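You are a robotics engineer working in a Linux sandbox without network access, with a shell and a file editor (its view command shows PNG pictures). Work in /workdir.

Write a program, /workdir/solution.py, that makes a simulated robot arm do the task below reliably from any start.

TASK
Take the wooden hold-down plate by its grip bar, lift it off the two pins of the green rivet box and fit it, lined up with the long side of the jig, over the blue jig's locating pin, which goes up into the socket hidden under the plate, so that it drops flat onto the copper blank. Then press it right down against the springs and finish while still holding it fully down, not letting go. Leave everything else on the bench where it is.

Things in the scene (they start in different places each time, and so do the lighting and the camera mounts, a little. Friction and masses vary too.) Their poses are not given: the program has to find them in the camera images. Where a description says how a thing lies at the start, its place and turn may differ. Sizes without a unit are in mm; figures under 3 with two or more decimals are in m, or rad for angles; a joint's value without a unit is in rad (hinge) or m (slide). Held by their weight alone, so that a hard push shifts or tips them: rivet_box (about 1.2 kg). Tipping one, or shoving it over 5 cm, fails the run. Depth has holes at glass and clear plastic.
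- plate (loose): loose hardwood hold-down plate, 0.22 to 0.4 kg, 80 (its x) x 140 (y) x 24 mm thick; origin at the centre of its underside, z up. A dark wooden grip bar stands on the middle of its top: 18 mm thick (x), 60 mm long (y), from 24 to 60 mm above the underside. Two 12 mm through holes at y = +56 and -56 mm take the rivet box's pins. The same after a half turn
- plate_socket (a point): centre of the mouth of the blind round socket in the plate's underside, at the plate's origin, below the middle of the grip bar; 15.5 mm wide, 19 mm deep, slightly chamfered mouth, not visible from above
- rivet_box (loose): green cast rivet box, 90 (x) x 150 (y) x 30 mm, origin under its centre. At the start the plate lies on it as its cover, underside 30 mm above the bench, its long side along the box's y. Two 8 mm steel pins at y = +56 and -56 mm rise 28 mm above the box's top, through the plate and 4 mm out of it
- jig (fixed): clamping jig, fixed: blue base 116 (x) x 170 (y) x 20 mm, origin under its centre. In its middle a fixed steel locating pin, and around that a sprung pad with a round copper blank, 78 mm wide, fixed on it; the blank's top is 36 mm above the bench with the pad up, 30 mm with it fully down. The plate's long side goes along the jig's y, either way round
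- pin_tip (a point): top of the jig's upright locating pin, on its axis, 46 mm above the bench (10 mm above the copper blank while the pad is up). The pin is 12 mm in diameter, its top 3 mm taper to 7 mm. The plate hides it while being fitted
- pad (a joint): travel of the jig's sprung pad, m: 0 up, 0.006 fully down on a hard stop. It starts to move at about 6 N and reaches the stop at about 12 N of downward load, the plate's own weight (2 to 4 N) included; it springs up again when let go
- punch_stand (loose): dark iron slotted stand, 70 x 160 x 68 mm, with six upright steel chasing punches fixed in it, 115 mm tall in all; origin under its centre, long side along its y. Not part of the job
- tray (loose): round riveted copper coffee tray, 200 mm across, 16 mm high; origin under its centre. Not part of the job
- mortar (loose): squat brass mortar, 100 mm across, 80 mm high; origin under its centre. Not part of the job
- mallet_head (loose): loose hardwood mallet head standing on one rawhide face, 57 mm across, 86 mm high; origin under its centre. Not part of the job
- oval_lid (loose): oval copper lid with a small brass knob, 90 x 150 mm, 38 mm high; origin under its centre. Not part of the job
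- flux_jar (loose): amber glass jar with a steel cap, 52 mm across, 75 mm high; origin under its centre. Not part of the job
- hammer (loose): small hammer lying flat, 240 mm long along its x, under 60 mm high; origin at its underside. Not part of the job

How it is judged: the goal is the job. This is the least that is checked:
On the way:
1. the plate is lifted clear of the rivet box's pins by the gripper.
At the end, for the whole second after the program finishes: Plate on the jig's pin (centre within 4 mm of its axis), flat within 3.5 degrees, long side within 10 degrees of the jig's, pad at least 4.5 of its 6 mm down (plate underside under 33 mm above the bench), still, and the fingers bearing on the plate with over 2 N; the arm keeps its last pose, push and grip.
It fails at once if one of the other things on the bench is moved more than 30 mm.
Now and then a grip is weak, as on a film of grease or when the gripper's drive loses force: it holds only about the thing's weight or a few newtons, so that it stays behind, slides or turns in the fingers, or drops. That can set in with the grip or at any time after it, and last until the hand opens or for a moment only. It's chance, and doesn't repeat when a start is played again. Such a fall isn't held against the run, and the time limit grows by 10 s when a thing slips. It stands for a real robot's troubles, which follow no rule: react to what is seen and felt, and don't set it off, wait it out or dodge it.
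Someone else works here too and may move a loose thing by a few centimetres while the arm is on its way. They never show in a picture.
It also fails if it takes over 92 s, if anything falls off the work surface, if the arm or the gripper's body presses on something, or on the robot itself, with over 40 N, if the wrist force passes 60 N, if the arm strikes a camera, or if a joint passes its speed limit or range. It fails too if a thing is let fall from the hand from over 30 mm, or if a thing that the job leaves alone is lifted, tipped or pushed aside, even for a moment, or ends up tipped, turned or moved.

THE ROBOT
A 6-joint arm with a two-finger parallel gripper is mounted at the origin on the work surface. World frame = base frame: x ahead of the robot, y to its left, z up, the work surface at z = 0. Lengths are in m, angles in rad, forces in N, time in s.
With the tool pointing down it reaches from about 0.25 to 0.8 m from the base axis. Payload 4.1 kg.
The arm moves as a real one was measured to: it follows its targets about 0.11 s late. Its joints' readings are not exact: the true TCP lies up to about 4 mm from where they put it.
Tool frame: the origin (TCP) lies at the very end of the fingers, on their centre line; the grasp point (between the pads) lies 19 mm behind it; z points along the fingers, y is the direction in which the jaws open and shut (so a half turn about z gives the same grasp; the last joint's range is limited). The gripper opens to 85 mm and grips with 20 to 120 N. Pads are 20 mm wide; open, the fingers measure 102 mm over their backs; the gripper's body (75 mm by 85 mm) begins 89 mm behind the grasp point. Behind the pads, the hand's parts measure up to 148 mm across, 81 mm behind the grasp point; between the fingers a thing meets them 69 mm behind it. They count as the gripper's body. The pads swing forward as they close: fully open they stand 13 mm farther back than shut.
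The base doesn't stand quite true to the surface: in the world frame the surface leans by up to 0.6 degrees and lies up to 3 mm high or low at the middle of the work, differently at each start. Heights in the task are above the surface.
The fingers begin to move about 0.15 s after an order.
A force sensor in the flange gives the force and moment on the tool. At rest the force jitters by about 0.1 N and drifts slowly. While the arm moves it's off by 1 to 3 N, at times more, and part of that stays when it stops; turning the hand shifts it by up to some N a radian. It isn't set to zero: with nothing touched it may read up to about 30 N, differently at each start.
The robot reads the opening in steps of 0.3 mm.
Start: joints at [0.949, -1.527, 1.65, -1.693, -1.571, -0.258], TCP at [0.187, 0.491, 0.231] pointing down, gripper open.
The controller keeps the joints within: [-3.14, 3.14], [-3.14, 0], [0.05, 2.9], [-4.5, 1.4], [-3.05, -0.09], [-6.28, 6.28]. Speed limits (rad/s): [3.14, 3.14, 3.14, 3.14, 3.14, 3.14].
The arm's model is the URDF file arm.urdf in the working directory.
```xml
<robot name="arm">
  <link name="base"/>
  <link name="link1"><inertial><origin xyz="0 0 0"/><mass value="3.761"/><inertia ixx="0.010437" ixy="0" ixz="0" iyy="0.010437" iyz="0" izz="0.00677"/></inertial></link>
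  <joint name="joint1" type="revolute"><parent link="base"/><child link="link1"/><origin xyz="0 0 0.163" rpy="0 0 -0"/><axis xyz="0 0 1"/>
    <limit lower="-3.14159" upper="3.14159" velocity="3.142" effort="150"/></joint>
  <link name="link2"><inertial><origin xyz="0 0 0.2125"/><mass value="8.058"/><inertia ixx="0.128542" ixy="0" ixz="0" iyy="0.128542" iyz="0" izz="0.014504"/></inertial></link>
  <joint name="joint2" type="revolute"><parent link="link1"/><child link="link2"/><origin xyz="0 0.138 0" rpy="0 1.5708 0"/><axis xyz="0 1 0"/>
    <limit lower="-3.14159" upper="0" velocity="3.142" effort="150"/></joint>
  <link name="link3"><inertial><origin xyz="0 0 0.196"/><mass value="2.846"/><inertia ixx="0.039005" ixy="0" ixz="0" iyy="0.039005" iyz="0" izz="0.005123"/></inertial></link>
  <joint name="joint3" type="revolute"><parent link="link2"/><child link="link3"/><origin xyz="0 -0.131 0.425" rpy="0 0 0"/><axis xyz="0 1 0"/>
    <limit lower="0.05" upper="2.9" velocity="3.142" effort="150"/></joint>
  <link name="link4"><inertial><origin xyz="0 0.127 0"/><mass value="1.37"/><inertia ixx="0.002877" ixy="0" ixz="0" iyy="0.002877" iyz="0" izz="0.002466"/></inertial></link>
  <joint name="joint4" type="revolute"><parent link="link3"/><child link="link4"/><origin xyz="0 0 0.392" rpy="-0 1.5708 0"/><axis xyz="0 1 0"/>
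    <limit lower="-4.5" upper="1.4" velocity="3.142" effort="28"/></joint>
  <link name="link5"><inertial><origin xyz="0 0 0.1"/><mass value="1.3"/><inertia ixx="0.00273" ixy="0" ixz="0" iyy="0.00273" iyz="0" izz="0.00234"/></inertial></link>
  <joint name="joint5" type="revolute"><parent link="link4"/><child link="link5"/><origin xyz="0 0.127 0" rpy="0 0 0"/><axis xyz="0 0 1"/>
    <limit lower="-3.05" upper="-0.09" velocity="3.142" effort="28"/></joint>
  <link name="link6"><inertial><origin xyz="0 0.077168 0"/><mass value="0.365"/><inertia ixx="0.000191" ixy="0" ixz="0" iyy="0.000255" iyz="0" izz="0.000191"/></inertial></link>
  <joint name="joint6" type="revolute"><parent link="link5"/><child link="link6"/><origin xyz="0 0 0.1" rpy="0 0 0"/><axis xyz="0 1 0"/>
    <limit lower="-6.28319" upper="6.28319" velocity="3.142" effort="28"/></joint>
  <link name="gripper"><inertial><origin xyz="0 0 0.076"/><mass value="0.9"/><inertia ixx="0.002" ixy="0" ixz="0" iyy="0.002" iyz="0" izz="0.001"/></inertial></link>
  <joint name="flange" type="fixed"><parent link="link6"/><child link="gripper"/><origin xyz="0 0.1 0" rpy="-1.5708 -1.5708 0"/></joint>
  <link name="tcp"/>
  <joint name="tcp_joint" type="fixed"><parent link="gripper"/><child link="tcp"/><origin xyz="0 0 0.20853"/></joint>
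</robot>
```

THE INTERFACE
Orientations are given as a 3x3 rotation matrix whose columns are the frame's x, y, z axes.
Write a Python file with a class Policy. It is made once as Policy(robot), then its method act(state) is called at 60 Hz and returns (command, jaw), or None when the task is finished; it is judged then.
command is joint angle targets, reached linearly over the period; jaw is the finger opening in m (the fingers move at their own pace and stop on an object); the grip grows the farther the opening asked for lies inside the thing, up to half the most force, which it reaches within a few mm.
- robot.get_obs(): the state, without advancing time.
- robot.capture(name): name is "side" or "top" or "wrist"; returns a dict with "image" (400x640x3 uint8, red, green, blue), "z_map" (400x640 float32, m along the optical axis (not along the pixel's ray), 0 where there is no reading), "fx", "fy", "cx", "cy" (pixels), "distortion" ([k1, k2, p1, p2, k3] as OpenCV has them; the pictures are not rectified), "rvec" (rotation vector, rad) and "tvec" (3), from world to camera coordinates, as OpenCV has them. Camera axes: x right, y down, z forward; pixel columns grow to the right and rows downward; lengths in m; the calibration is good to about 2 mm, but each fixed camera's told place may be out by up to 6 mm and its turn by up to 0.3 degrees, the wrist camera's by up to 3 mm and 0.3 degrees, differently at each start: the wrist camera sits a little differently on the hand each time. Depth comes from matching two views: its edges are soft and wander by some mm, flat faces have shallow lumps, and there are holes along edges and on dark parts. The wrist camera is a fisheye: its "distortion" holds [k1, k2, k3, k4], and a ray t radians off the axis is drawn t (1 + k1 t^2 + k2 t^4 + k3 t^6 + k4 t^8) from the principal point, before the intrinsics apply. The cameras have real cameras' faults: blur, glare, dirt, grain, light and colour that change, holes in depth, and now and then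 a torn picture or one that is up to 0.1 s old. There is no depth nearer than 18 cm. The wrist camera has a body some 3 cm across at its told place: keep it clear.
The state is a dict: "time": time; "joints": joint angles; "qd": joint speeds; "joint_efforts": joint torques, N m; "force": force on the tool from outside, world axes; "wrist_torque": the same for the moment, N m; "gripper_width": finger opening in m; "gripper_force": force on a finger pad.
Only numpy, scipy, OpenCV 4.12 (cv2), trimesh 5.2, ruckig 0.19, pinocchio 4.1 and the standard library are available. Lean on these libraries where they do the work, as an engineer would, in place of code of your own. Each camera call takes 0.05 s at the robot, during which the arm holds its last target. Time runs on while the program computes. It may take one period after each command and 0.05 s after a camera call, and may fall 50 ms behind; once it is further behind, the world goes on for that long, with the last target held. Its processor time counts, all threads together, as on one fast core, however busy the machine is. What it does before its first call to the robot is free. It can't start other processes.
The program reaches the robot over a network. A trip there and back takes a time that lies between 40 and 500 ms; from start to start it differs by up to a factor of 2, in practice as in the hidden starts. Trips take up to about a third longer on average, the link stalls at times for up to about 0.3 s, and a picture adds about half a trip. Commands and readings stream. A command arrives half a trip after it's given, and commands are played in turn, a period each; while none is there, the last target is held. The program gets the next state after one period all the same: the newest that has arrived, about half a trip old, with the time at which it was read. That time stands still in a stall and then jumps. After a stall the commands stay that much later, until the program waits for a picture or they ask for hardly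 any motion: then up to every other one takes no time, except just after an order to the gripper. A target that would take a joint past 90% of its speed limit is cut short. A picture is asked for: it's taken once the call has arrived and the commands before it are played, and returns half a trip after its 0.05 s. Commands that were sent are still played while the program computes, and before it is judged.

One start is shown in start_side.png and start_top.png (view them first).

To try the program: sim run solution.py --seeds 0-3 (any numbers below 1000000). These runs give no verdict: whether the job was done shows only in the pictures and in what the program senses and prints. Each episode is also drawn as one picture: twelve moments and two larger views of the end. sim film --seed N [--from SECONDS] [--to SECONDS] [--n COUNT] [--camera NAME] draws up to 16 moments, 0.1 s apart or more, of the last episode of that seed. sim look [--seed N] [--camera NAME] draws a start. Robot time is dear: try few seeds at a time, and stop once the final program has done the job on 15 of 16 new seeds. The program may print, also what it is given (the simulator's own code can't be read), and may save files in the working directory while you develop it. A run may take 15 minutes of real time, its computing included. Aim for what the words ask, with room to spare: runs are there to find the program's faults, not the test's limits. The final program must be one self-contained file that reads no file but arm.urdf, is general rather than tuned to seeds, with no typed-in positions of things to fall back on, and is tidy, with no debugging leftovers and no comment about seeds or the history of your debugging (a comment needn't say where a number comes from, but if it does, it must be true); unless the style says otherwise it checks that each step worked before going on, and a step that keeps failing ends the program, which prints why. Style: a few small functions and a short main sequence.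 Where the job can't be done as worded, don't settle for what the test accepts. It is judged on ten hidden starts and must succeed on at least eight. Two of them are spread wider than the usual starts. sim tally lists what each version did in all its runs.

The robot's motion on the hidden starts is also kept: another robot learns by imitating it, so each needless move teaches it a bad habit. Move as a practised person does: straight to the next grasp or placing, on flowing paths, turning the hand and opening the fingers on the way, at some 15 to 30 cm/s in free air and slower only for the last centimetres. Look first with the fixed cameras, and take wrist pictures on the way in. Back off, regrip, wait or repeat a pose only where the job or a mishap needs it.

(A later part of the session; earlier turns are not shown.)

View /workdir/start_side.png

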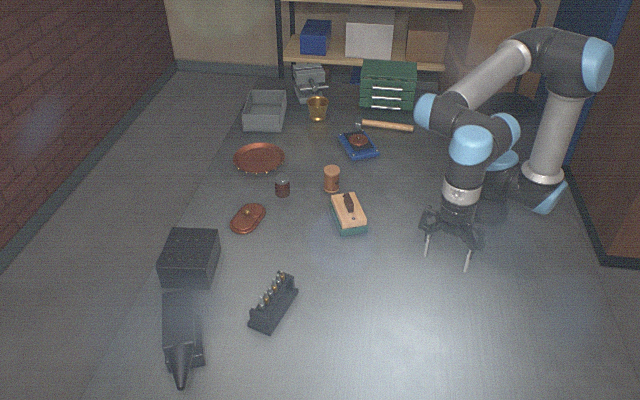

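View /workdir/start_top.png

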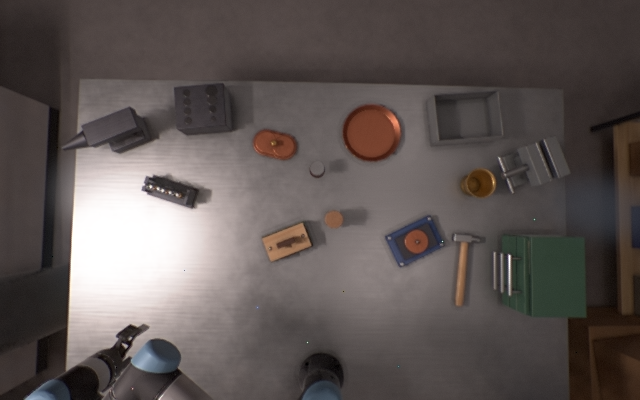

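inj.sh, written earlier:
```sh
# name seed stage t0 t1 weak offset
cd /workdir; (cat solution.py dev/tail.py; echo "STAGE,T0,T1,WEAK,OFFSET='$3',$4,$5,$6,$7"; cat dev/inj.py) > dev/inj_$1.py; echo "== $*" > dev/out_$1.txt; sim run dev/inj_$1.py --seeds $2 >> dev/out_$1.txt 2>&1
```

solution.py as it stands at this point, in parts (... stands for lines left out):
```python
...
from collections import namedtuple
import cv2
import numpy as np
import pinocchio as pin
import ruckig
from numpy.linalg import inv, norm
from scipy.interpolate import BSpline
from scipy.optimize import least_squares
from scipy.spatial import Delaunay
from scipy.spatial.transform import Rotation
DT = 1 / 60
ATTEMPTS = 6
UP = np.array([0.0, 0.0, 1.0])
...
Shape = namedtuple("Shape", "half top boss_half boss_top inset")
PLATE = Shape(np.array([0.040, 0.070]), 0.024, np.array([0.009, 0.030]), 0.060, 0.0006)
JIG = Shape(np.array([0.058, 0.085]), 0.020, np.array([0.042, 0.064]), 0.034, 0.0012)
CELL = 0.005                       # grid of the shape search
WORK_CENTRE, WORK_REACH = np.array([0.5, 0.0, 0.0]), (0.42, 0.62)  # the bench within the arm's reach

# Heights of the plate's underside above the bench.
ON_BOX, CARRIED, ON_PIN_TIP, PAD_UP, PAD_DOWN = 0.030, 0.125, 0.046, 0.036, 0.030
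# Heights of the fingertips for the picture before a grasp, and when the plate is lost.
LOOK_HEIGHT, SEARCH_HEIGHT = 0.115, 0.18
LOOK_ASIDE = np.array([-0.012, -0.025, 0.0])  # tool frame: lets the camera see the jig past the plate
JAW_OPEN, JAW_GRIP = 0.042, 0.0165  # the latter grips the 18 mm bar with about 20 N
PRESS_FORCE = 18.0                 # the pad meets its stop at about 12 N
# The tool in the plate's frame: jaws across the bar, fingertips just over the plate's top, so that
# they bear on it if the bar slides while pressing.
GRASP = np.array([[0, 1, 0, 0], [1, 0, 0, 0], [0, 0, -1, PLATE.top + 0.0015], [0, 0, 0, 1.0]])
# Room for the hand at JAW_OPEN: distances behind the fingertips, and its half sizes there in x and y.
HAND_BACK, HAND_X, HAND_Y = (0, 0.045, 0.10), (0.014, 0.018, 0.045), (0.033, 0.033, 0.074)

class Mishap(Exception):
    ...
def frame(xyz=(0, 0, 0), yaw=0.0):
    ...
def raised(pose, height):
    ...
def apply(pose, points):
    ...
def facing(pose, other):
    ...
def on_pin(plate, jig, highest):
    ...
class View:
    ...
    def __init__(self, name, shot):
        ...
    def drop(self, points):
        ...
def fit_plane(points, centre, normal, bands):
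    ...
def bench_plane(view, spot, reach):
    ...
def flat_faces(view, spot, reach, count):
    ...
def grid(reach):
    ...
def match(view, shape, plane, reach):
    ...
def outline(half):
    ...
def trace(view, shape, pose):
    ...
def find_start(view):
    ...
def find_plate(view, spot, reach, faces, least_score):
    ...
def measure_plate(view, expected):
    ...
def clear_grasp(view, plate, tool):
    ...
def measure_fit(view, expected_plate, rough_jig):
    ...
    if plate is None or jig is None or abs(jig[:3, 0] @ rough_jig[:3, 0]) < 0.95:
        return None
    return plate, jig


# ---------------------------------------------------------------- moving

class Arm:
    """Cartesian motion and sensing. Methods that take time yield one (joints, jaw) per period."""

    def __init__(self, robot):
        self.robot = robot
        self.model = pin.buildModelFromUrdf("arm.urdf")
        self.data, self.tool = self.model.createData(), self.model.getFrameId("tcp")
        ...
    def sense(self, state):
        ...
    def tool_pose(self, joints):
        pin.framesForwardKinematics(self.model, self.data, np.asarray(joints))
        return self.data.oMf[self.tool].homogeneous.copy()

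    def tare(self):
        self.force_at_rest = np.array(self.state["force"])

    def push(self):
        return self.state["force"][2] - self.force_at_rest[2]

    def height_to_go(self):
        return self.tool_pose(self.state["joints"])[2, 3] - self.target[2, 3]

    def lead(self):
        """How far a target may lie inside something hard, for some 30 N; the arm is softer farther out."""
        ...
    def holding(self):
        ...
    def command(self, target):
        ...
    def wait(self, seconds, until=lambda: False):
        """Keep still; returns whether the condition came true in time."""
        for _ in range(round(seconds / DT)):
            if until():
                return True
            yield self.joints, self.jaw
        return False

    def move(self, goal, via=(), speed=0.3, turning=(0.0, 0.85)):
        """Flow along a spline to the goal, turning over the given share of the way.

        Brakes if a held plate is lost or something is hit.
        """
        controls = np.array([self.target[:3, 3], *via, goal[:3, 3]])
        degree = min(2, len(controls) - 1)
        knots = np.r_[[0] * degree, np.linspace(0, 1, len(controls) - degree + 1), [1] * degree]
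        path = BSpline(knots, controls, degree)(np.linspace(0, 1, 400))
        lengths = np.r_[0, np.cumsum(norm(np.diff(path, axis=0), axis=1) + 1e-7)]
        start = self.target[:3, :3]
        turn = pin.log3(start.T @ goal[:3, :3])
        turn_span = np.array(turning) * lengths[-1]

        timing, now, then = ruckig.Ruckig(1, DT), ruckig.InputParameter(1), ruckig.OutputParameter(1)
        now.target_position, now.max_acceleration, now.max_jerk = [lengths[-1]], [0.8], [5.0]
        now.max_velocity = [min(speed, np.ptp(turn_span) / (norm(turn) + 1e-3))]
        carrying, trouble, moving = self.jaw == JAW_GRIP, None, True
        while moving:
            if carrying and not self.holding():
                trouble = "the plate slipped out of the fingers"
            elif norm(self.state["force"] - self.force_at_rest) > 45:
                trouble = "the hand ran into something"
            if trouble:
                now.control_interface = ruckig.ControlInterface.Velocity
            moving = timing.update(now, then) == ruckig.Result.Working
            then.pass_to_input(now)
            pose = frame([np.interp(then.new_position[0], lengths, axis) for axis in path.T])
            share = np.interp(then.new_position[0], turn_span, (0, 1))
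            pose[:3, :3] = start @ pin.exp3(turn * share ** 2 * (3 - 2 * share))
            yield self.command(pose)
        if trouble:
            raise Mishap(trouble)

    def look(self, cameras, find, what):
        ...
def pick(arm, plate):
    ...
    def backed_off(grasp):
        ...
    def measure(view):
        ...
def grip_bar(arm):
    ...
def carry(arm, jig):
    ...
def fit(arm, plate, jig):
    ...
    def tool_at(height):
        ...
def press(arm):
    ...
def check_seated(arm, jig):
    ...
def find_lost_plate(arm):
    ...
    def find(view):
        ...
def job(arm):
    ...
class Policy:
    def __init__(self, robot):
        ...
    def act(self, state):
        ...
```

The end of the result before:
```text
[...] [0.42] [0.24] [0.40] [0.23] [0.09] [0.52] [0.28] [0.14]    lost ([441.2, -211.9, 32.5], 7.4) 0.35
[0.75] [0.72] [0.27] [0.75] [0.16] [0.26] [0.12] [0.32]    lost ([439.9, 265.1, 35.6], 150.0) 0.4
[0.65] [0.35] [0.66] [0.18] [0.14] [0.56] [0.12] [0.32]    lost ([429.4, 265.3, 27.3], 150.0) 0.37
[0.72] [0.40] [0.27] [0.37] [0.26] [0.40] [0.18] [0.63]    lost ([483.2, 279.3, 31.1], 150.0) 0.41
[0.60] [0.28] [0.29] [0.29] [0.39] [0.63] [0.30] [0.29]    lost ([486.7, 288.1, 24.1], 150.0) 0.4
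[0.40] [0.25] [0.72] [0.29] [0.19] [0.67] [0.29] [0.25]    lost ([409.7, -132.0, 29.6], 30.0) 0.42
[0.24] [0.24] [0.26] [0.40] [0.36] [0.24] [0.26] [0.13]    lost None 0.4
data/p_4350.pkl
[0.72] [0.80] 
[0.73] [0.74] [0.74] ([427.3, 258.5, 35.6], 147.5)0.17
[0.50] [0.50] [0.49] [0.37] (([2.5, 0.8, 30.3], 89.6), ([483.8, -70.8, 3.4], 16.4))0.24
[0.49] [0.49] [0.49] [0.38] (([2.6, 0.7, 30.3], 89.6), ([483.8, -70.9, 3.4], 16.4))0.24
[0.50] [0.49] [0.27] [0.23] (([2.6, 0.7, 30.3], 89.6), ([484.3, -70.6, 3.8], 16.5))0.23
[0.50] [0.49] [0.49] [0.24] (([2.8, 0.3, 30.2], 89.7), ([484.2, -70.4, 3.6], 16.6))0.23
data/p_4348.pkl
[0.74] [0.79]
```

```bash
cd /workdir; python3 - <<'E'
s=open('solution.py').read()
s=s.replace('''    def push(self):
        return self.state["force"][2] - self.force_at_rest[2]
''','''    def load(self):
        return self.state["force"] - self.force_at_rest

    def push(self):
        return self.load()[2]
''')
a=s.index("    def move("); b=s.index("    def look(")
s=s[:a]+'''    def move(self, goal, via=(), speed=0.3, turning=(0.0, 0.85)):
        """Flow to the goal, turning over the given share of the way; brake on a slip or a knock."""
        lengths, path = spline([self.target[:3, 3], *via, goal[:3, 3]])
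        start = self.target[:3, :3]
        turn, turn_span = pin.log3(start.T @ goal[:3, :3]), np.array(turning) * lengths[-1]
        timing, now, then = ruckig.Ruckig(1, DT), ruckig.InputParameter(1), ruckig.OutputParameter(1)
        now.target_position, now.max_acceleration, now.max_jerk = [lengths[-1]], [0.8], [5.0]
        now.max_velocity = [min(speed, np.ptp(turn_span) * TURN_RATE / (norm(turn) + 1e-3))]
        carrying, most_load = self.jaw == JAW_GRIP, max(40, norm(self.load()) + 15)
        trouble, moving = None, True
        while moving:
            if carrying and not self.holding():
                trouble = "the plate slipped out of the fingers"
            elif norm(self.load()) > most_load:
                trouble = "the hand ran into something"
            if trouble:
                now.control_interface = ruckig.ControlInterface.Velocity
            moving = timing.update(now, then) == ruckig.Result.Working
            then.pass_to_input(now)
            pose = frame([np.interp(then.new_position[0], lengths, axis) for axis in path.T])
            share = np.interp(then.new_position[0], turn_span, (0, 1))
            pose[:3, :3] = start @ pin.exp3(turn * share ** 2 * (3 - 2 * share))
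            yield self.command(pose)
        if trouble:
            raise Mishap(trouble)

'''+s[b:]
s=s.replace('''class Arm:''','''def spline(controls):
    """A smooth path along its control points: (distances from its start, points)."""
    degree = min(2, len(controls) - 1)
    knots = np.r_[[0] * degree, np.linspace(0, 1, len(controls) - degree + 1), [1] * degree]
    path = BSpline(knots, np.array(controls), degree)(np.linspace(0, 1, 400))
    return np.r_[0, np.cumsum(norm(np.diff(path, axis=0), axis=1) + 1e-7)], path


class Arm:''')
s=s.replace("PRESS_FORCE = 18.0 ","TURN_RATE = 1.0                    # of the hand, on average\nPRESS_FORCE = 18.0 ")
open('solution.py','w').write(s)
E
cat solution.py; awk 'length>120' solution.py
bash dev/inj.sh f 25 fit 1.45 99 .01795 0; bash dev/inj.sh h 27 carry 0.9 99 .01788 0; bash dev/inj.sh i 28 carry 1.3 1.8 .019 0; bash dev/inj.sh j 29 fit 0.8 99 .0183 0;  cat dev/out_[fhij].txt
```

```text
"""Lift the hold-down plate off the rivet box, fit it over the jig's pin and press it down.

Things are found by their shape in the depth pictures: roughly with a fixed camera, then exactly
with the wrist camera. One wrist picture shows both the held plate and the jig, so the errors of
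the camera's mount and of the joint readings cancel in the fit.
Poses are 4x4 matrices; units are m, rad, N and s.
"""
from collections import namedtuple

import cv2
import numpy as np
import pinocchio as pin
import ruckig
from numpy.linalg import inv, norm
from scipy.interpolate import BSpline
from scipy.optimize import least_squares
from scipy.spatial import Delaunay
from scipy.spatial.transform import Rotation

DT = 1 / 60
ATTEMPTS = 6
UP = np.array([0.0, 0.0, 1.0])

# A rectangular face (half size, height of its top) with a smaller boss on it: the plate's grip bar,
# the jig's pad. inset: how far inside its true edge the face seems to end in a wrist depth picture.
Shape = namedtuple("Shape", "half top boss_half boss_top inset")
PLATE = Shape(np.array([0.040, 0.070]), 0.024, np.array([0.009, 0.030]), 0.060, 0.0006)
JIG = Shape(np.array([0.058, 0.085]), 0.020, np.array([0.042, 0.064]), 0.034, 0.0012)
CELL = 0.005                       # grid of the shape search
WORK_CENTRE, WORK_REACH = np.array([0.5, 0.0, 0.0]), (0.42, 0.62)  # the bench within the arm's reach

# Heights of the plate's underside above the bench.
ON_BOX, CARRIED, ON_PIN_TIP, PAD_UP, PAD_DOWN = 0.030, 0.125, 0.046, 0.036, 0.030
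# Heights of the fingertips for the picture before a grasp, and when the plate is lost.
LOOK_HEIGHT, SEARCH_HEIGHT = 0.115, 0.18
LOOK_ASIDE = np.array([-0.012, -0.025, 0.0])  # tool frame: lets the camera see the jig past the plate
JAW_OPEN, JAW_GRIP = 0.042, 0.0165  # the latter grips the 18 mm bar with about 20 N
TURN_RATE = 1.0                    # of the hand, on average
PRESS_FORCE = 18.0                 # the pad meets its stop at about 12 N
# The tool in the plate's frame: jaws across the bar, fingertips just over the plate's top, so that
# they bear on it if the bar slides while pressing.
GRASP = np.array([[0, 1, 0, 0], [1, 0, 0, 0], [0, 0, -1, PLATE.top + 0.0015], [0, 0, 0, 1.0]])
# Room for the hand at JAW_OPEN: distances behind the fingertips, and its half sizes there in x and y.
HAND_BACK, HAND_X, HAND_Y = (0, 0.045, 0.10), (0.014, 0.018, 0.045), (0.033, 0.033, 0.074)


class Mishap(Exception):
    """A step did not work."""


# ---------------------------------------------------------------- geometry

def frame(xyz=(0, 0, 0), yaw=0.0):
    pose = np.eye(4)
    pose[:3, :3], pose[:3, 3] = pin.exp3(yaw * UP), xyz
    return pose


def raised(pose, height):
    return pose @ frame((0, 0, height))


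def apply(pose, points):
    return points @ pose[:3, :3].T + pose[:3, 3]


def facing(pose, other):
    """The pose or its half turn about z, whichever is nearer to the other."""
    return pose if pose[:3, 0] @ other[:3, 0] > 0 else pose @ frame(yaw=np.pi)


def on_pin(plate, jig, highest):
    """Whether the plate lies centred, flat and lined up on the jig, no higher than given."""
    offset = inv(jig) @ facing(plate, jig)
    turn = np.degrees(pin.log3(offset[:3, :3]))
    return norm(offset[:2, 3]) < 0.0035 and offset[2, 3] < highest and norm(turn[:2]) < 3 and abs(turn[2]) < 6


# ---------------------------------------------------------------- seeing

class View:
    """A depth picture and its points in the world frame."""
    rays = {}

    def __init__(self, name, shot):
        self.depth = shot["z_map"]
        self.matrix = np.array([[shot["fx"], 0, shot["cx"]], [0, shot["fy"], shot["cy"]], [0, 0, 1]])
        self.distortion = np.asarray(shot["distortion"], float)
        self.lens, step = (cv2.fisheye, 2) if name == "wrist" else (cv2, 1)
        self.to_camera = frame(np.ravel(shot["tvec"]))
        self.to_camera[:3, :3] = Rotation.from_rotvec(np.ravel(shot["rvec"])).as_matrix()
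        self.height = inv(self.to_camera)[2, 3]
        if name not in self.rays:
            v, u = np.indices(self.depth.shape, float)[:, ::step, ::step]
            xy = self.lens.undistortPoints(np.dstack([u, v]).reshape(-1, 1, 2), self.matrix, self.distortion)
            self.rays[name] = np.c_[xy[:, 0], np.ones(len(xy))]
        z = self.depth[::step, ::step].ravel()
        self.points = apply(inv(self.to_camera), self.rays[name][z > 0] * z[z > 0, None])

    def drop(self, points):
        """How much lower than each of a 2-D array of points the surface seen there lies; NaN if none."""
        local = apply(self.to_camera, points)
        pixels = self.lens.projectPoints(local.reshape(-1, 1, 3), np.zeros(3), np.zeros(3),
                                         self.matrix, self.distortion)[0]
        seen = cv2.remap(self.depth, pixels.reshape(*local.shape[:2], 2).astype(np.float32), None,
                         cv2.INTER_NEAREST)
        return np.where(seen > 0, (seen / local[..., 2] - 1) * (self.height - points[..., 2]), np.nan)


def fit_plane(points, centre, normal, bands):
    """Refine a plane on the points within ever narrower bands; a frame on it near centre, z up."""
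    mean = centre
    for band in bands:
        near = points[abs((points - mean) @ normal) < band]
        if len(near) < 30:
            break
        mean, normal = near.mean(axis=0), np.linalg.eigh(np.cov(near.T))[1][:, 0]
    plane = frame(centre - (centre - mean) @ normal * normal)
    plane[:3, :3] = Rotation.align_vectors(normal * np.sign(normal[2]), UP)[0].as_matrix()
    return plane


def bench_plane(view, spot, reach):
    points = view.points[::4]
    points = points[(abs(points - spot)[:, :2] < reach).all(axis=1)]
    return fit_plane(points, spot, UP, (0.02, 0.01, 0.005, 0.003, 0.003))


def flat_faces(view, spot, reach, count):
    """The largest flat, roughly upward faces within reach (x, y, z) of a spot, by RANSAC."""
    points = view.points[(abs(view.points - spot) < reach).all(axis=1)]
    if len(points) < 200:
        return
    sample = np.random.default_rng(0).permutation(points)[:500 * count]
    seeds = sample[:30 * count]
    offsets = sample - seeds[:, None]
    distances = norm(offsets, axis=2)
    patches = offsets * (distances < 0.02)[..., None]
    normals = np.linalg.eigh(patches.transpose(0, 2, 1) @ patches)[1][..., 0]
    support = (abs(offsets @ normals[..., None])[..., 0] < 0.004) & (distances < 0.08)
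    sizes = support.sum(axis=1) * (abs(normals[:, 2]) > 0.7)
    for _ in range(count):
        best = np.argmax(sizes)
        if sizes[best] == 0:
            return
        centre = sample[support[best]].mean(axis=0)
        around = points[norm(points - centre, axis=1) < 0.06]
        plane = fit_plane(around, centre, normals[best], (0.005, 0.004, 0.003, 0.003, 0.002))
        yield plane
        local = apply(inv(plane), seeds)
        sizes[(abs(local[:, 2]) < 0.005) & (norm(local, axis=1) < 0.1) & (abs(normals @ plane[:3, 2]) > 0.98)] = 0
        sizes[best] = 0


def grid(reach):
    """Points of the xy plane, CELL apart, up to reach (x, y) from the origin."""
    x, y = np.meshgrid(*(CELL * np.arange(-n, n + 1) for n in (np.array(reach) / CELL).astype(int)))
    return np.dstack([x, y, np.zeros_like(x)])


def match(view, shape, plane, reach):
    """Best place and turn for a shape with its face in the plane: (score up to 1, pose).

    The camera should see the boss and the face at their heights, and past the plane in a margin
    round the face. Places without a reading, or hidden by something far above, don't count.
    """
    places, margin = grid(reach), shape.half + 0.012
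    on_boss, on_face = (view.drop(apply(raised(plane, z), places)) for z in (shape.boss_top - shape.top, 0))
    boss, face = (np.select([drop > 0.008, drop > -0.008, drop > -0.06], [-1, 1, -0.5]) for drop in (on_boss, on_face))
    outside = np.select([on_face > 0.008, on_face > -0.008], [1, -1])
    votes = np.float32([0.2 * boss, 0.4 * face, 0.4 * outside])
    window = grid([norm(margin)] * 2)
    middle, best = len(window) // 2, (-np.inf, plane)
    for yaw in np.radians(np.arange(0, 180, 7.5)):
        local = abs(apply(frame(yaw=-yaw), window)[..., :2])
        filled = [np.clip((half - local).min(axis=2) / CELL + 0.5, 0, 1) for half in (shape.boss_half, shape.half, margin)]
        zones = np.float32(np.diff(filled, axis=0, prepend=0))
        scores = sum(cv2.matchTemplate(vote, zone / zone.sum(), cv2.TM_CCORR) for vote, zone in zip(votes, zones))
        _, score, _, (column, row) = cv2.minMaxLoc(scores)
        if score > best[0]:
            best = score, raised(plane @ frame(places[row + middle, column + middle], yaw), -shape.top)
    return best


def outline(half):
    """Points along the sides of a rectangle, and their outward normals."""
    points, normals = [], []
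    for normal in np.array([[1, 0, 0], [-1, 0, 0], [0, 1, 0], [0, -1, 0]]):
        along = np.cross(normal, UP)
        end = abs(along[:2]) @ half - 0.005
        points += [normal * (*half, 0) + along * s for s in np.arange(-end, end, 0.003)]
        normals += [normal] * (len(points) - len(normals))
    return np.array(points), np.array(normals)


def trace(view, shape, pose):
    """Refine a pose on the places where the main face drops away; None if too few of them fit."""
    points, normals = outline(shape.half - shape.inset)
    levers = np.c_[normals[:, :2], np.cross(points, normals)[:, 2]]
    steps = np.arange(-0.012, 0.012, 0.0005)
    for _ in range(3):
        gap = view.drop(apply(raised(pose, shape.top), points[:, None] + normals[:, None] * steps[:, None]))
        run = np.cumsum(1 * (abs(gap) < 0.005) - (gap >= 0.005), axis=1)
        last_on, first_off = run.argmax(axis=1), len(steps) - run[:, ::-1].argmax(axis=1)
        seen = (run.max(axis=1) > np.maximum(run[:, -1], 0) + 6) & (first_off - last_on < 8)
        if seen.sum() < 25:
            return None
        edges = (steps[last_on[seen]] + steps[first_off[seen]]) / 2
        fit = least_squares(lambda x: levers[seen] @ x - edges, np.zeros(3), loss="soft_l1", f_scale=0.0005)
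        pose = pose @ frame((*fit.x[:2], 0), fit.x[2])
    fitting = abs(normals[seen][abs(fit.fun) < 0.002]).sum(axis=0)
    return pose if min(fitting[:2]) >= 10 and fitting.sum() > 0.7 * seen.sum() else None


def find_start(view):
    """The plate on its box and the jig, roughly, in a fixed camera's view."""
    bench = bench_plane(view, WORK_CENTRE, WORK_REACH)
    plate_score, plate = match(view, PLATE, raised(bench, ON_BOX + PLATE.top), WORK_REACH)
    jig_score, jig = match(view, JIG, raised(bench, JIG.top), WORK_REACH)
    return (plate, jig) if min(plate_score, jig_score) > 0.45 else None


def find_plate(view, spot, reach, faces, least_score):
    """The plate, level or tilted, with its top within reach of a spot."""
    found = [match(view, PLATE, plane, (0.17, 0.17)) for plane in flat_faces(view, spot, reach, faces)]
    score, plate = max(found, key=lambda one: one[0], default=(0, None))
    return plate if score > least_score else None


def measure_plate(view, expected):
    """The plate's exact pose, a few centimetres at most from the expected one."""
    plate = find_plate(view, raised(expected, PLATE.top)[:3, 3], (0.13, 0.13, 0.03), faces=3, least_score=0.3)
    if plate is None:
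        return None
    top = raised(plate, PLATE.top)
    local = apply(inv(top), view.points)
    face = local[(abs(local[:, :2]) < PLATE.half - 0.008).all(axis=1)]
    top = top @ fit_plane(face, np.zeros(3), UP, (0.005, 0.003, 0.002))
    return trace(view, PLATE, raised(top, -PLATE.top))


def clear_grasp(view, plate, tool):
    """A grasp on the bar: square to the plate, or leaning if a neighbour is in the hand's way."""
    corners = apply(plate, np.c_[(PLATE.half + 0.003) * [(1, 1), (1, -1), (-1, -1), (-1, 1)], [PLATE.top] * 4])
    others = view.points[Delaunay(corners[:, :2]).find_simplex(view.points[:, :2]) < 0]
    others = others[others[:, 2] < tool[2, 3] - 0.015]  # without the fingers themselves
    choices = []
    for lean in np.radians([0, 10, -10, 20, -20]):
        grasp = raised(plate, 0.03 * abs(lean)) @ GRASP
        grasp[:3, :3] = grasp[:3, :3] @ pin.exp3(np.array([lean, 0, 0]))
        grasp = grasp @ frame((0, -0.012 * lean, 0))  # keeps the pads astride the bar
        x, y, z = apply(inv(grasp), others).T
        hits = (z < 0) & (abs(x) < np.interp(-z, HAND_BACK, HAND_X)) & (abs(y) < np.interp(-z, HAND_BACK, HAND_Y))
        choices.append((max(hits.sum(), 5), facing(grasp, tool)))
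    return min(choices, key=lambda choice: choice[0])[1]


def measure_fit(view, expected_plate, rough_jig):
    """The held plate and the jig under it, which it partly hides."""
    plate = measure_plate(view, expected_plate)
    plane = raised(bench_plane(view, rough_jig[:3, 3], 0.2), JIG.top)
    jig = trace(view, JIG, match(view, JIG, plane, (0.14, 0.14))[1])
    if plate is None or jig is None or abs(jig[:3, 0] @ rough_jig[:3, 0]) < 0.95:
        return None
    return plate, jig


# ---------------------------------------------------------------- moving

def spline(controls):
    """A smooth path along its control points: (distances from its start, points)."""
    degree = min(2, len(controls) - 1)
    knots = np.r_[[0] * degree, np.linspace(0, 1, len(controls) - degree + 1), [1] * degree]
    path = BSpline(knots, np.array(controls), degree)(np.linspace(0, 1, 400))
    return np.r_[0, np.cumsum(norm(np.diff(path, axis=0), axis=1) + 1e-7)], path


class Arm:
    """Cartesian motion and sensing. Methods that take time yield one (joints, jaw) per period."""

    def __init__(self, robot):
        self.robot = robot
        self.model = pin.buildModelFromUrdf("arm.urdf")
        self.data, self.tool = self.model.createData(), self.model.getFrameId("tcp")
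        self.state = robot.get_obs()
        self.joints, self.jaw = np.array(self.state["joints"]), self.state["gripper_width"]
        self.target = self.tool_pose(self.joints)
        self.joints_last_holding = self.joints
        self.tare()

    def sense(self, state):
        self.state = state
        if self.holding():
            self.joints_last_holding = state["joints"]

    def tool_pose(self, joints):
        pin.framesForwardKinematics(self.model, self.data, np.asarray(joints))
        return self.data.oMf[self.tool].homogeneous.copy()

    def tare(self):
        self.force_at_rest = np.array(self.state["force"])

    def load(self):
        return self.state["force"] - self.force_at_rest

    def push(self):
        return self.load()[2]

    def height_to_go(self):
        return self.tool_pose(self.state["joints"])[2, 3] - self.target[2, 3]

    def lead(self):
        """How far a target may lie inside something hard, for some 30 N; the arm is softer farther out."""
        return 0.0035 * norm(self.target[:2, 3])

    def holding(self):
        return self.jaw == JAW_GRIP and self.state["gripper_force"] > 0.1

    def command(self, target):
        for _ in range(3):
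            error = pin.log6(pin.SE3(inv(self.tool_pose(self.joints)) @ target)).vector
            jacobian = pin.computeFrameJacobian(self.model, self.data, self.joints, self.tool)
            self.joints = self.joints + np.linalg.solve(jacobian, error)
        self.target = target
        return self.joints, self.jaw

    def wait(self, seconds, until=lambda: False):
        """Keep still; returns whether the condition came true in time."""
        for _ in range(round(seconds / DT)):
            if until():
                return True
            yield self.joints, self.jaw
        return False

    def move(self, goal, via=(), speed=0.3, turning=(0.0, 0.85)):
        """Flow to the goal, turning over the given share of the way; brake on a slip or a knock."""
        lengths, path = spline([self.target[:3, 3], *via, goal[:3, 3]])
        start = self.target[:3, :3]
        turn, turn_span = pin.log3(start.T @ goal[:3, :3]), np.array(turning) * lengths[-1]
        timing, now, then = ruckig.Ruckig(1, DT), ruckig.InputParameter(1), ruckig.OutputParameter(1)
        now.target_position, now.max_acceleration, now.max_jerk = [lengths[-1]], [0.8], [5.0]
        now.max_velocity = [min(speed, np.ptp(turn_span) * TURN_RATE / (norm(turn) + 1e-3))]
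        carrying, most_load = self.jaw == JAW_GRIP, max(40, norm(self.load()) + 15)
        trouble, moving = None, True
        while moving:
            if carrying and not self.holding():
                trouble = "the plate slipped out of the fingers"
            elif norm(self.load()) > most_load:
                trouble = "the hand ran into something"
            if trouble:
                now.control_interface = ruckig.ControlInterface.Velocity
            moving = timing.update(now, then) == ruckig.Result.Working
            then.pass_to_input(now)
            pose = frame([np.interp(then.new_position[0], lengths, axis) for axis in path.T])
            share = np.interp(then.new_position[0], turn_span, (0, 1))
            pose[:3, :3] = start @ pin.exp3(turn * share ** 2 * (3 - 2 * share))
            yield self.command(pose)
        if trouble:
            raise Mishap(trouble)

    def look(self, cameras, find, what):
        """Try the cameras in turn until find(view) gives something."""
        for name in cameras:
            if name == "wrist":
                yield from self.wait(0.2)  # the arm lags its targets and a picture can be old
            view = View(name, self.robot.capture(name))
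            self.sense(self.robot.get_obs())
            found = find(view)
            if found is not None:
                return found
        raise Mishap(f"cannot find {what}")


# ---------------------------------------------------------------- the job

def pick(arm, plate):
    """Go to the plate, measure it on the way in and grip its bar; returns its measured pose."""
    def backed_off(grasp):
        return raised(grasp, -max(0.06, LOOK_HEIGHT - grasp[2, 3]))

    def measure(view):
        exact = measure_plate(view, plate)
        return None if exact is None else (exact, clear_grasp(view, exact, arm.target))

    arm.jaw = JAW_OPEN
    hover = backed_off(facing(plate @ GRASP, arm.target))
    here, there = arm.target[:3, 3], hover[:3, 3]
    top = there[2] + min(0.06, norm((there - here)[:2]) / 3)
    yield from arm.move(hover, [(*here[:2], max(here[2], top)), (*there[:2], top)])
    plate, grasp = yield from arm.look(["wrist"] * 2, measure, "the plate")
    arm.tare()
    via = [pose[:3, 3] for pose in (raised(backed_off(grasp), 0.002), raised(grasp, -0.045))]
    yield from arm.move(grasp, via, speed=0.15, turning=(0, 0.5))
    yield from grip_bar(arm)
    return plate


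def grip_bar(arm):
    """Close on the bar, and once more if the grip feels weak."""
    for _ in range(2):
        arm.jaw = JAW_GRIP
        yield from arm.wait(2, lambda: arm.state["gripper_width"] < 0.028)
        if (yield from arm.wait(0.6, lambda: arm.state["gripper_force"] > 12)):
            return
        arm.jaw = JAW_OPEN
        yield from arm.wait(2, lambda: arm.state["gripper_width"] > 0.03)
    raise Mishap("no firm grip on the bar")


def carry(arm, jig):
    """Lift the plate straight up and bring it over the jig; returns the measured plate and jig."""
    hover = facing(raised(jig, CARRIED) @ GRASP, arm.target) @ frame(LOOK_ASIDE)
    here, there = arm.target[:3, 3], hover[:3, 3]
    corner = np.array([*here[:2], there[2]])
    via = [(*here[:2], max(here[2], there[2] - 0.09)), corner, (corner + there) / 2]
    yield from arm.move(hover, via, speed=0.27, turning=(0.25, 0.95))
    held = raised(hover @ inv(GRASP), -0.01)  # the bar can only have slid downwards
    plate, jig = yield from arm.look(["wrist"] * 2, lambda view: measure_fit(view, held, jig), "the held plate and jig")
    arm.tare()
    return plate, jig


def fit(arm, plate, jig):
    """Lower the socket onto the pin's tip and, once the tip is felt to be inside, down to the stop."""
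    def tool_at(height):
        return raised(facing(jig, plate), height) @ grip

    grip = inv(plate) @ arm.target
    start = (inv(jig) @ plate)[2, 3]
    via = [tool_at(height)[:3, 3] for height in (start - 0.005, ON_PIN_TIP + 0.01)]
    yield from arm.move(tool_at(ON_PIN_TIP - 0.002), via, speed=0.15, turning=(0, 0.7))
    felt = yield from arm.wait(2, lambda: arm.height_to_go() < 0.0006 or arm.push() > 9)
    if not felt or arm.push() > 9:
        raise Mishap("the socket missed the pin")
    yield from arm.move(tool_at(PAD_DOWN - 0.8 * arm.lead()), speed=0.035)


def press(arm):
    """Creep down until the push is firm, never far ahead of the readings, which come late."""
    for _ in range(round(25 / DT)):
        if not arm.holding():
            raise Mishap("the plate slipped out of the fingers")
        if arm.push() > PRESS_FORCE:
            return
        room = arm.lead() - arm.height_to_go()
        yield arm.command(frame((0, 0, -np.clip(room, 0, 0.005 * DT))) @ arm.target)
    raise Mishap("the plate meets no stop")


def check_seated(arm, jig):
    expected = raised(jig, PAD_UP)
    plate = yield from arm.look(["wrist"] * 3, lambda view: measure_plate(view, expected), "the pressed plate")
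    if not on_pin(plate, jig, PAD_DOWN + 0.0015):
        raise Mishap("the plate is not right down on the pin")


def find_lost_plate(arm):
    """Open the hand and look down from above the place where it last held the plate."""
    def find(view):
        return find_plate(view, (*lookout[:2, 3], 0.11), (0.3, 0.3, 0.095), faces=8, least_score=0.48)

    arm.jaw = JAW_OPEN
    lookout = arm.target.copy()
    lookout[:3, 3] = *arm.tool_pose(arm.joints_last_holding)[:2, 3], SEARCH_HEIGHT
    yield from arm.move(lookout, [(*arm.target[:2, 3], SEARCH_HEIGHT)])
    return (yield from arm.look(["wrist", "top", "side"], find, "the plate"))


def job(arm):
    plate = jig = None
    for _ in range(ATTEMPTS):
        try:
            if jig is None:
                plate, jig = yield from arm.look(["top", "side"], find_start, "plate and jig")
            if not arm.holding():
                plate = yield from pick(arm, (yield from find_lost_plate(arm)) if plate is None else plate)
            if plate is None or not on_pin(plate, jig, PAD_UP + 0.002):
                plate, jig = yield from carry(arm, jig)
                yield from fit(arm, plate, jig)
            yield from press(arm)
            yield from check_seated(arm, jig)
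            yield from press(arm)  # in case the bar slid during the picture
            print("The plate is on the pin and held right down.")
            return
        except Mishap as mishap:
            print(f"Mishap: {mishap}.")
            plate = None
    print(f"Giving up after {ATTEMPTS} attempts.")


class Policy:
    def __init__(self, robot):
        cv2.setNumThreads(1)
        self.arm = Arm(robot)
        self.commands = job(self.arm)

    def act(self, state):
        self.arm.sense(state)
        return next(self.commands, None)
        filled = [np.clip((half - local).min(axis=2) / CELL + 0.5, 0, 1) for half in (shape.boss_half, shape.half, margin)]
== f 25 fit 1.45 99 .01795 0
seed 25: ran (12.66 s, 0.43 s of it while the program computed)
  peaks (forces smoothed over 0.04 s; joint_speed as a share of its limit): {'wrist_N': 29.09, 'joint_speed': 0.44}
  printed:
    4.49 pick done; F [0.  0.1 4.8] grip 19.6 at [397.1 160.6  32.6] yaw 171.6 tilt 0.8 moved [ 3.3 -0.   7.5] yaw -0.9 tilt 0.2
    7.30 carry done; F [0. 0. 0.] grip 22.7 inhand [ 0.9 -1.9 25.9] yaw 90.0 tilt 0.1 jig moved [-1.4  2.5  6.9] yaw -1.9 tilt 0.4
    9.29 fit done; F [-0.2 -0.5 -0. ] grip 22.0
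    10.51 press done; F [-3.9  2.1 18.2] grip 22.0
       final [ 0.3 -0.7 29.9] yaw 0.0 tilt 0.1
    11.14 check_seated done; F [-5.9  4.7 31.3] grip 14.3
    11.14 press done; F [-5.9  4.7 31.3] grip 14.3
    The plate is on the pin and held right down.
    pid 28131 shots 4
seed 25 drawn, picture: /workdir/pics/film_30_25.png
1 run
== h 27 carry 0.9 99 .01788 0
seed 27: ran (28.11 s, 1.27 s of it while the program computed)
  peaks (forces smoothed over 0.04 s; joint_speed as a share of its limit): {'wrist_N': 20.47, 'joint_speed': 0.3}
  printed:
    6.30 pick done; F [-0.2  0.8  3.6] grip 15.3 at [ 484.2 -260.4   29.7] yaw 168.8 tilt 0.4 moved [ 6.5 -3.  -6.6] yaw 3.8 tilt 0.3
    Mishap: the plate slipped out of the fingers.
    9.55 find_lost_plate done; F [ 0.2  0.2 -0.2] grip 0.0[ 485.7 -259.1   29.5] yaw 172.5 tilt 0.3
    12.93 pick done; F [ 5.4 -1.1  2.7] grip 14.8 at [ 486.1 -260.2   29.7] yaw 169.0 tilt 0.3 moved [-0.5  1.   0.2] yaw -3.5 tilt 0.0
    Mishap: the plate slipped out of the fingers.
    16.16 find_lost_plate done; F [-0.1  0.4 -0.5] grip 0.0[ 486.2 -259.7   29.5] yaw 172.5 tilt 0.4
    19.57 pick done; F [ 0.5 -1.4  1.2] grip 20.2 at [ 487.8 -260.5   29.6] yaw 169.3 tilt 0.4 moved [-1.7  0.5  0.1] yaw -3.2 tilt 0.1
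    23.19 carry done; F [0. 0. 0.] grip 23.6 inhand [-0.   1.8 25.9] yaw -89.9 tilt 0.2 jig moved [ 3.3 -0.3 -3.5] yaw 2.9 tilt 0.1
    25.32 fit done; F [0.3 0.4 1. ] grip 23.7
    25.69 press done; F [-5.1 -1.2 24.7] grip 26.7
       final [-0.7 -0.4 30.2] yaw 0.1 tilt 0.1
    26.48 check_seated done; F [-5.5 -1.9 23.7] grip 26.0
    26.48 press done; F [-5.5 -1.9 23.7] grip 26.0
    The plate is on the pin and held right down.
    pid 28917 shots 8
seed 27 drawn, picture: /workdir/pics/film_31_27.png
1 run
== i 28 carry 1.3 1.8 .019 0
seed 28: ran (21.09 s, 4.24 s of it while the program computed)
  peaks (forces smoothed over 0.04 s; joint_speed as a share of its limit): {'wrist_N': 5.05, 'joint_speed': 0.5}
  printed:
    4.33 pick done; F [-2.6 -1.4  6.8] grip 15.7 at [447.3 301.7  32.3] yaw 148.5 tilt 0.5 moved [-1.3 -2.7 -0.9] yaw -1.5 tilt 0.3
    Mishap: the plate slipped out of the fingers.
    Mishap: cannot find the plate.
    Mishap: cannot find the plate.
    Mishap: cannot find the plate.
    Mishap: cannot find the plate.
    Mishap: cannot find the plate.
    Giving up after 6 attempts.
    pid 30033 shots 17
seed 28 drawn, picture: /workdir/pics/film_32_28.png
1 run
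== j 29 fit 0.8 99 .0183 0
seed 29: ran (20.36 s, 0.79 s of it while the program computed)
  peaks (forces smoothed over 0.04 s; joint_speed as a share of its limit): {'wrist_N': 26.13, 'joint_speed': 0.24}
  printed:
    4.92 pick done; F [-0.7 -0.9  3.9] grip 19.3 at [464.5 199.2  31.7] yaw 165.0 tilt 0.9 moved [5.  2.6 4.6] yaw -0.0 tilt 0.3
    7.86 carry done; F [0. 0. 0.] grip 22.3 inhand [ 0.9  0.2 26. ] yaw -90.2 tilt 0.1 jig moved [2.  1.6 5.1] yaw 0.0 tilt 0.2
    Mishap: the plate slipped out of the fingers.
    Mishap: the plate slipped out of the fingers.
    Mishap: the plate slipped out of the fingers.
    12.07 find_lost_plate done; F [ 0.2 -0.   3.1] grip 0.0[ 566.6 -154.6   41.8] yaw 172.5 tilt 1.0
    15.38 pick done; F [-1.   0.3  2.9] grip 19.2 at [ 567.4 -156.2   41.8] yaw 172.5 tilt 0.8 moved [-1.   1.5 -0.1] yaw -0.0 tilt 0.3
    17.96 press done; F [-4.   1.6 18.3] grip 24.3
       final [-0.8  0.2 29.7] yaw 0.1 tilt 0.2
    18.77 check_seated done; F [-5.5  2.3 25.3] grip 24.9
    18.77 press done; F [-5.5  2.3 25.3] grip 24.9
    The plate is on the pin and held right down.
    pid 31577 shots 6
seed 29 drawn, picture: /workdir/pics/film_33_29.png
1 run
```

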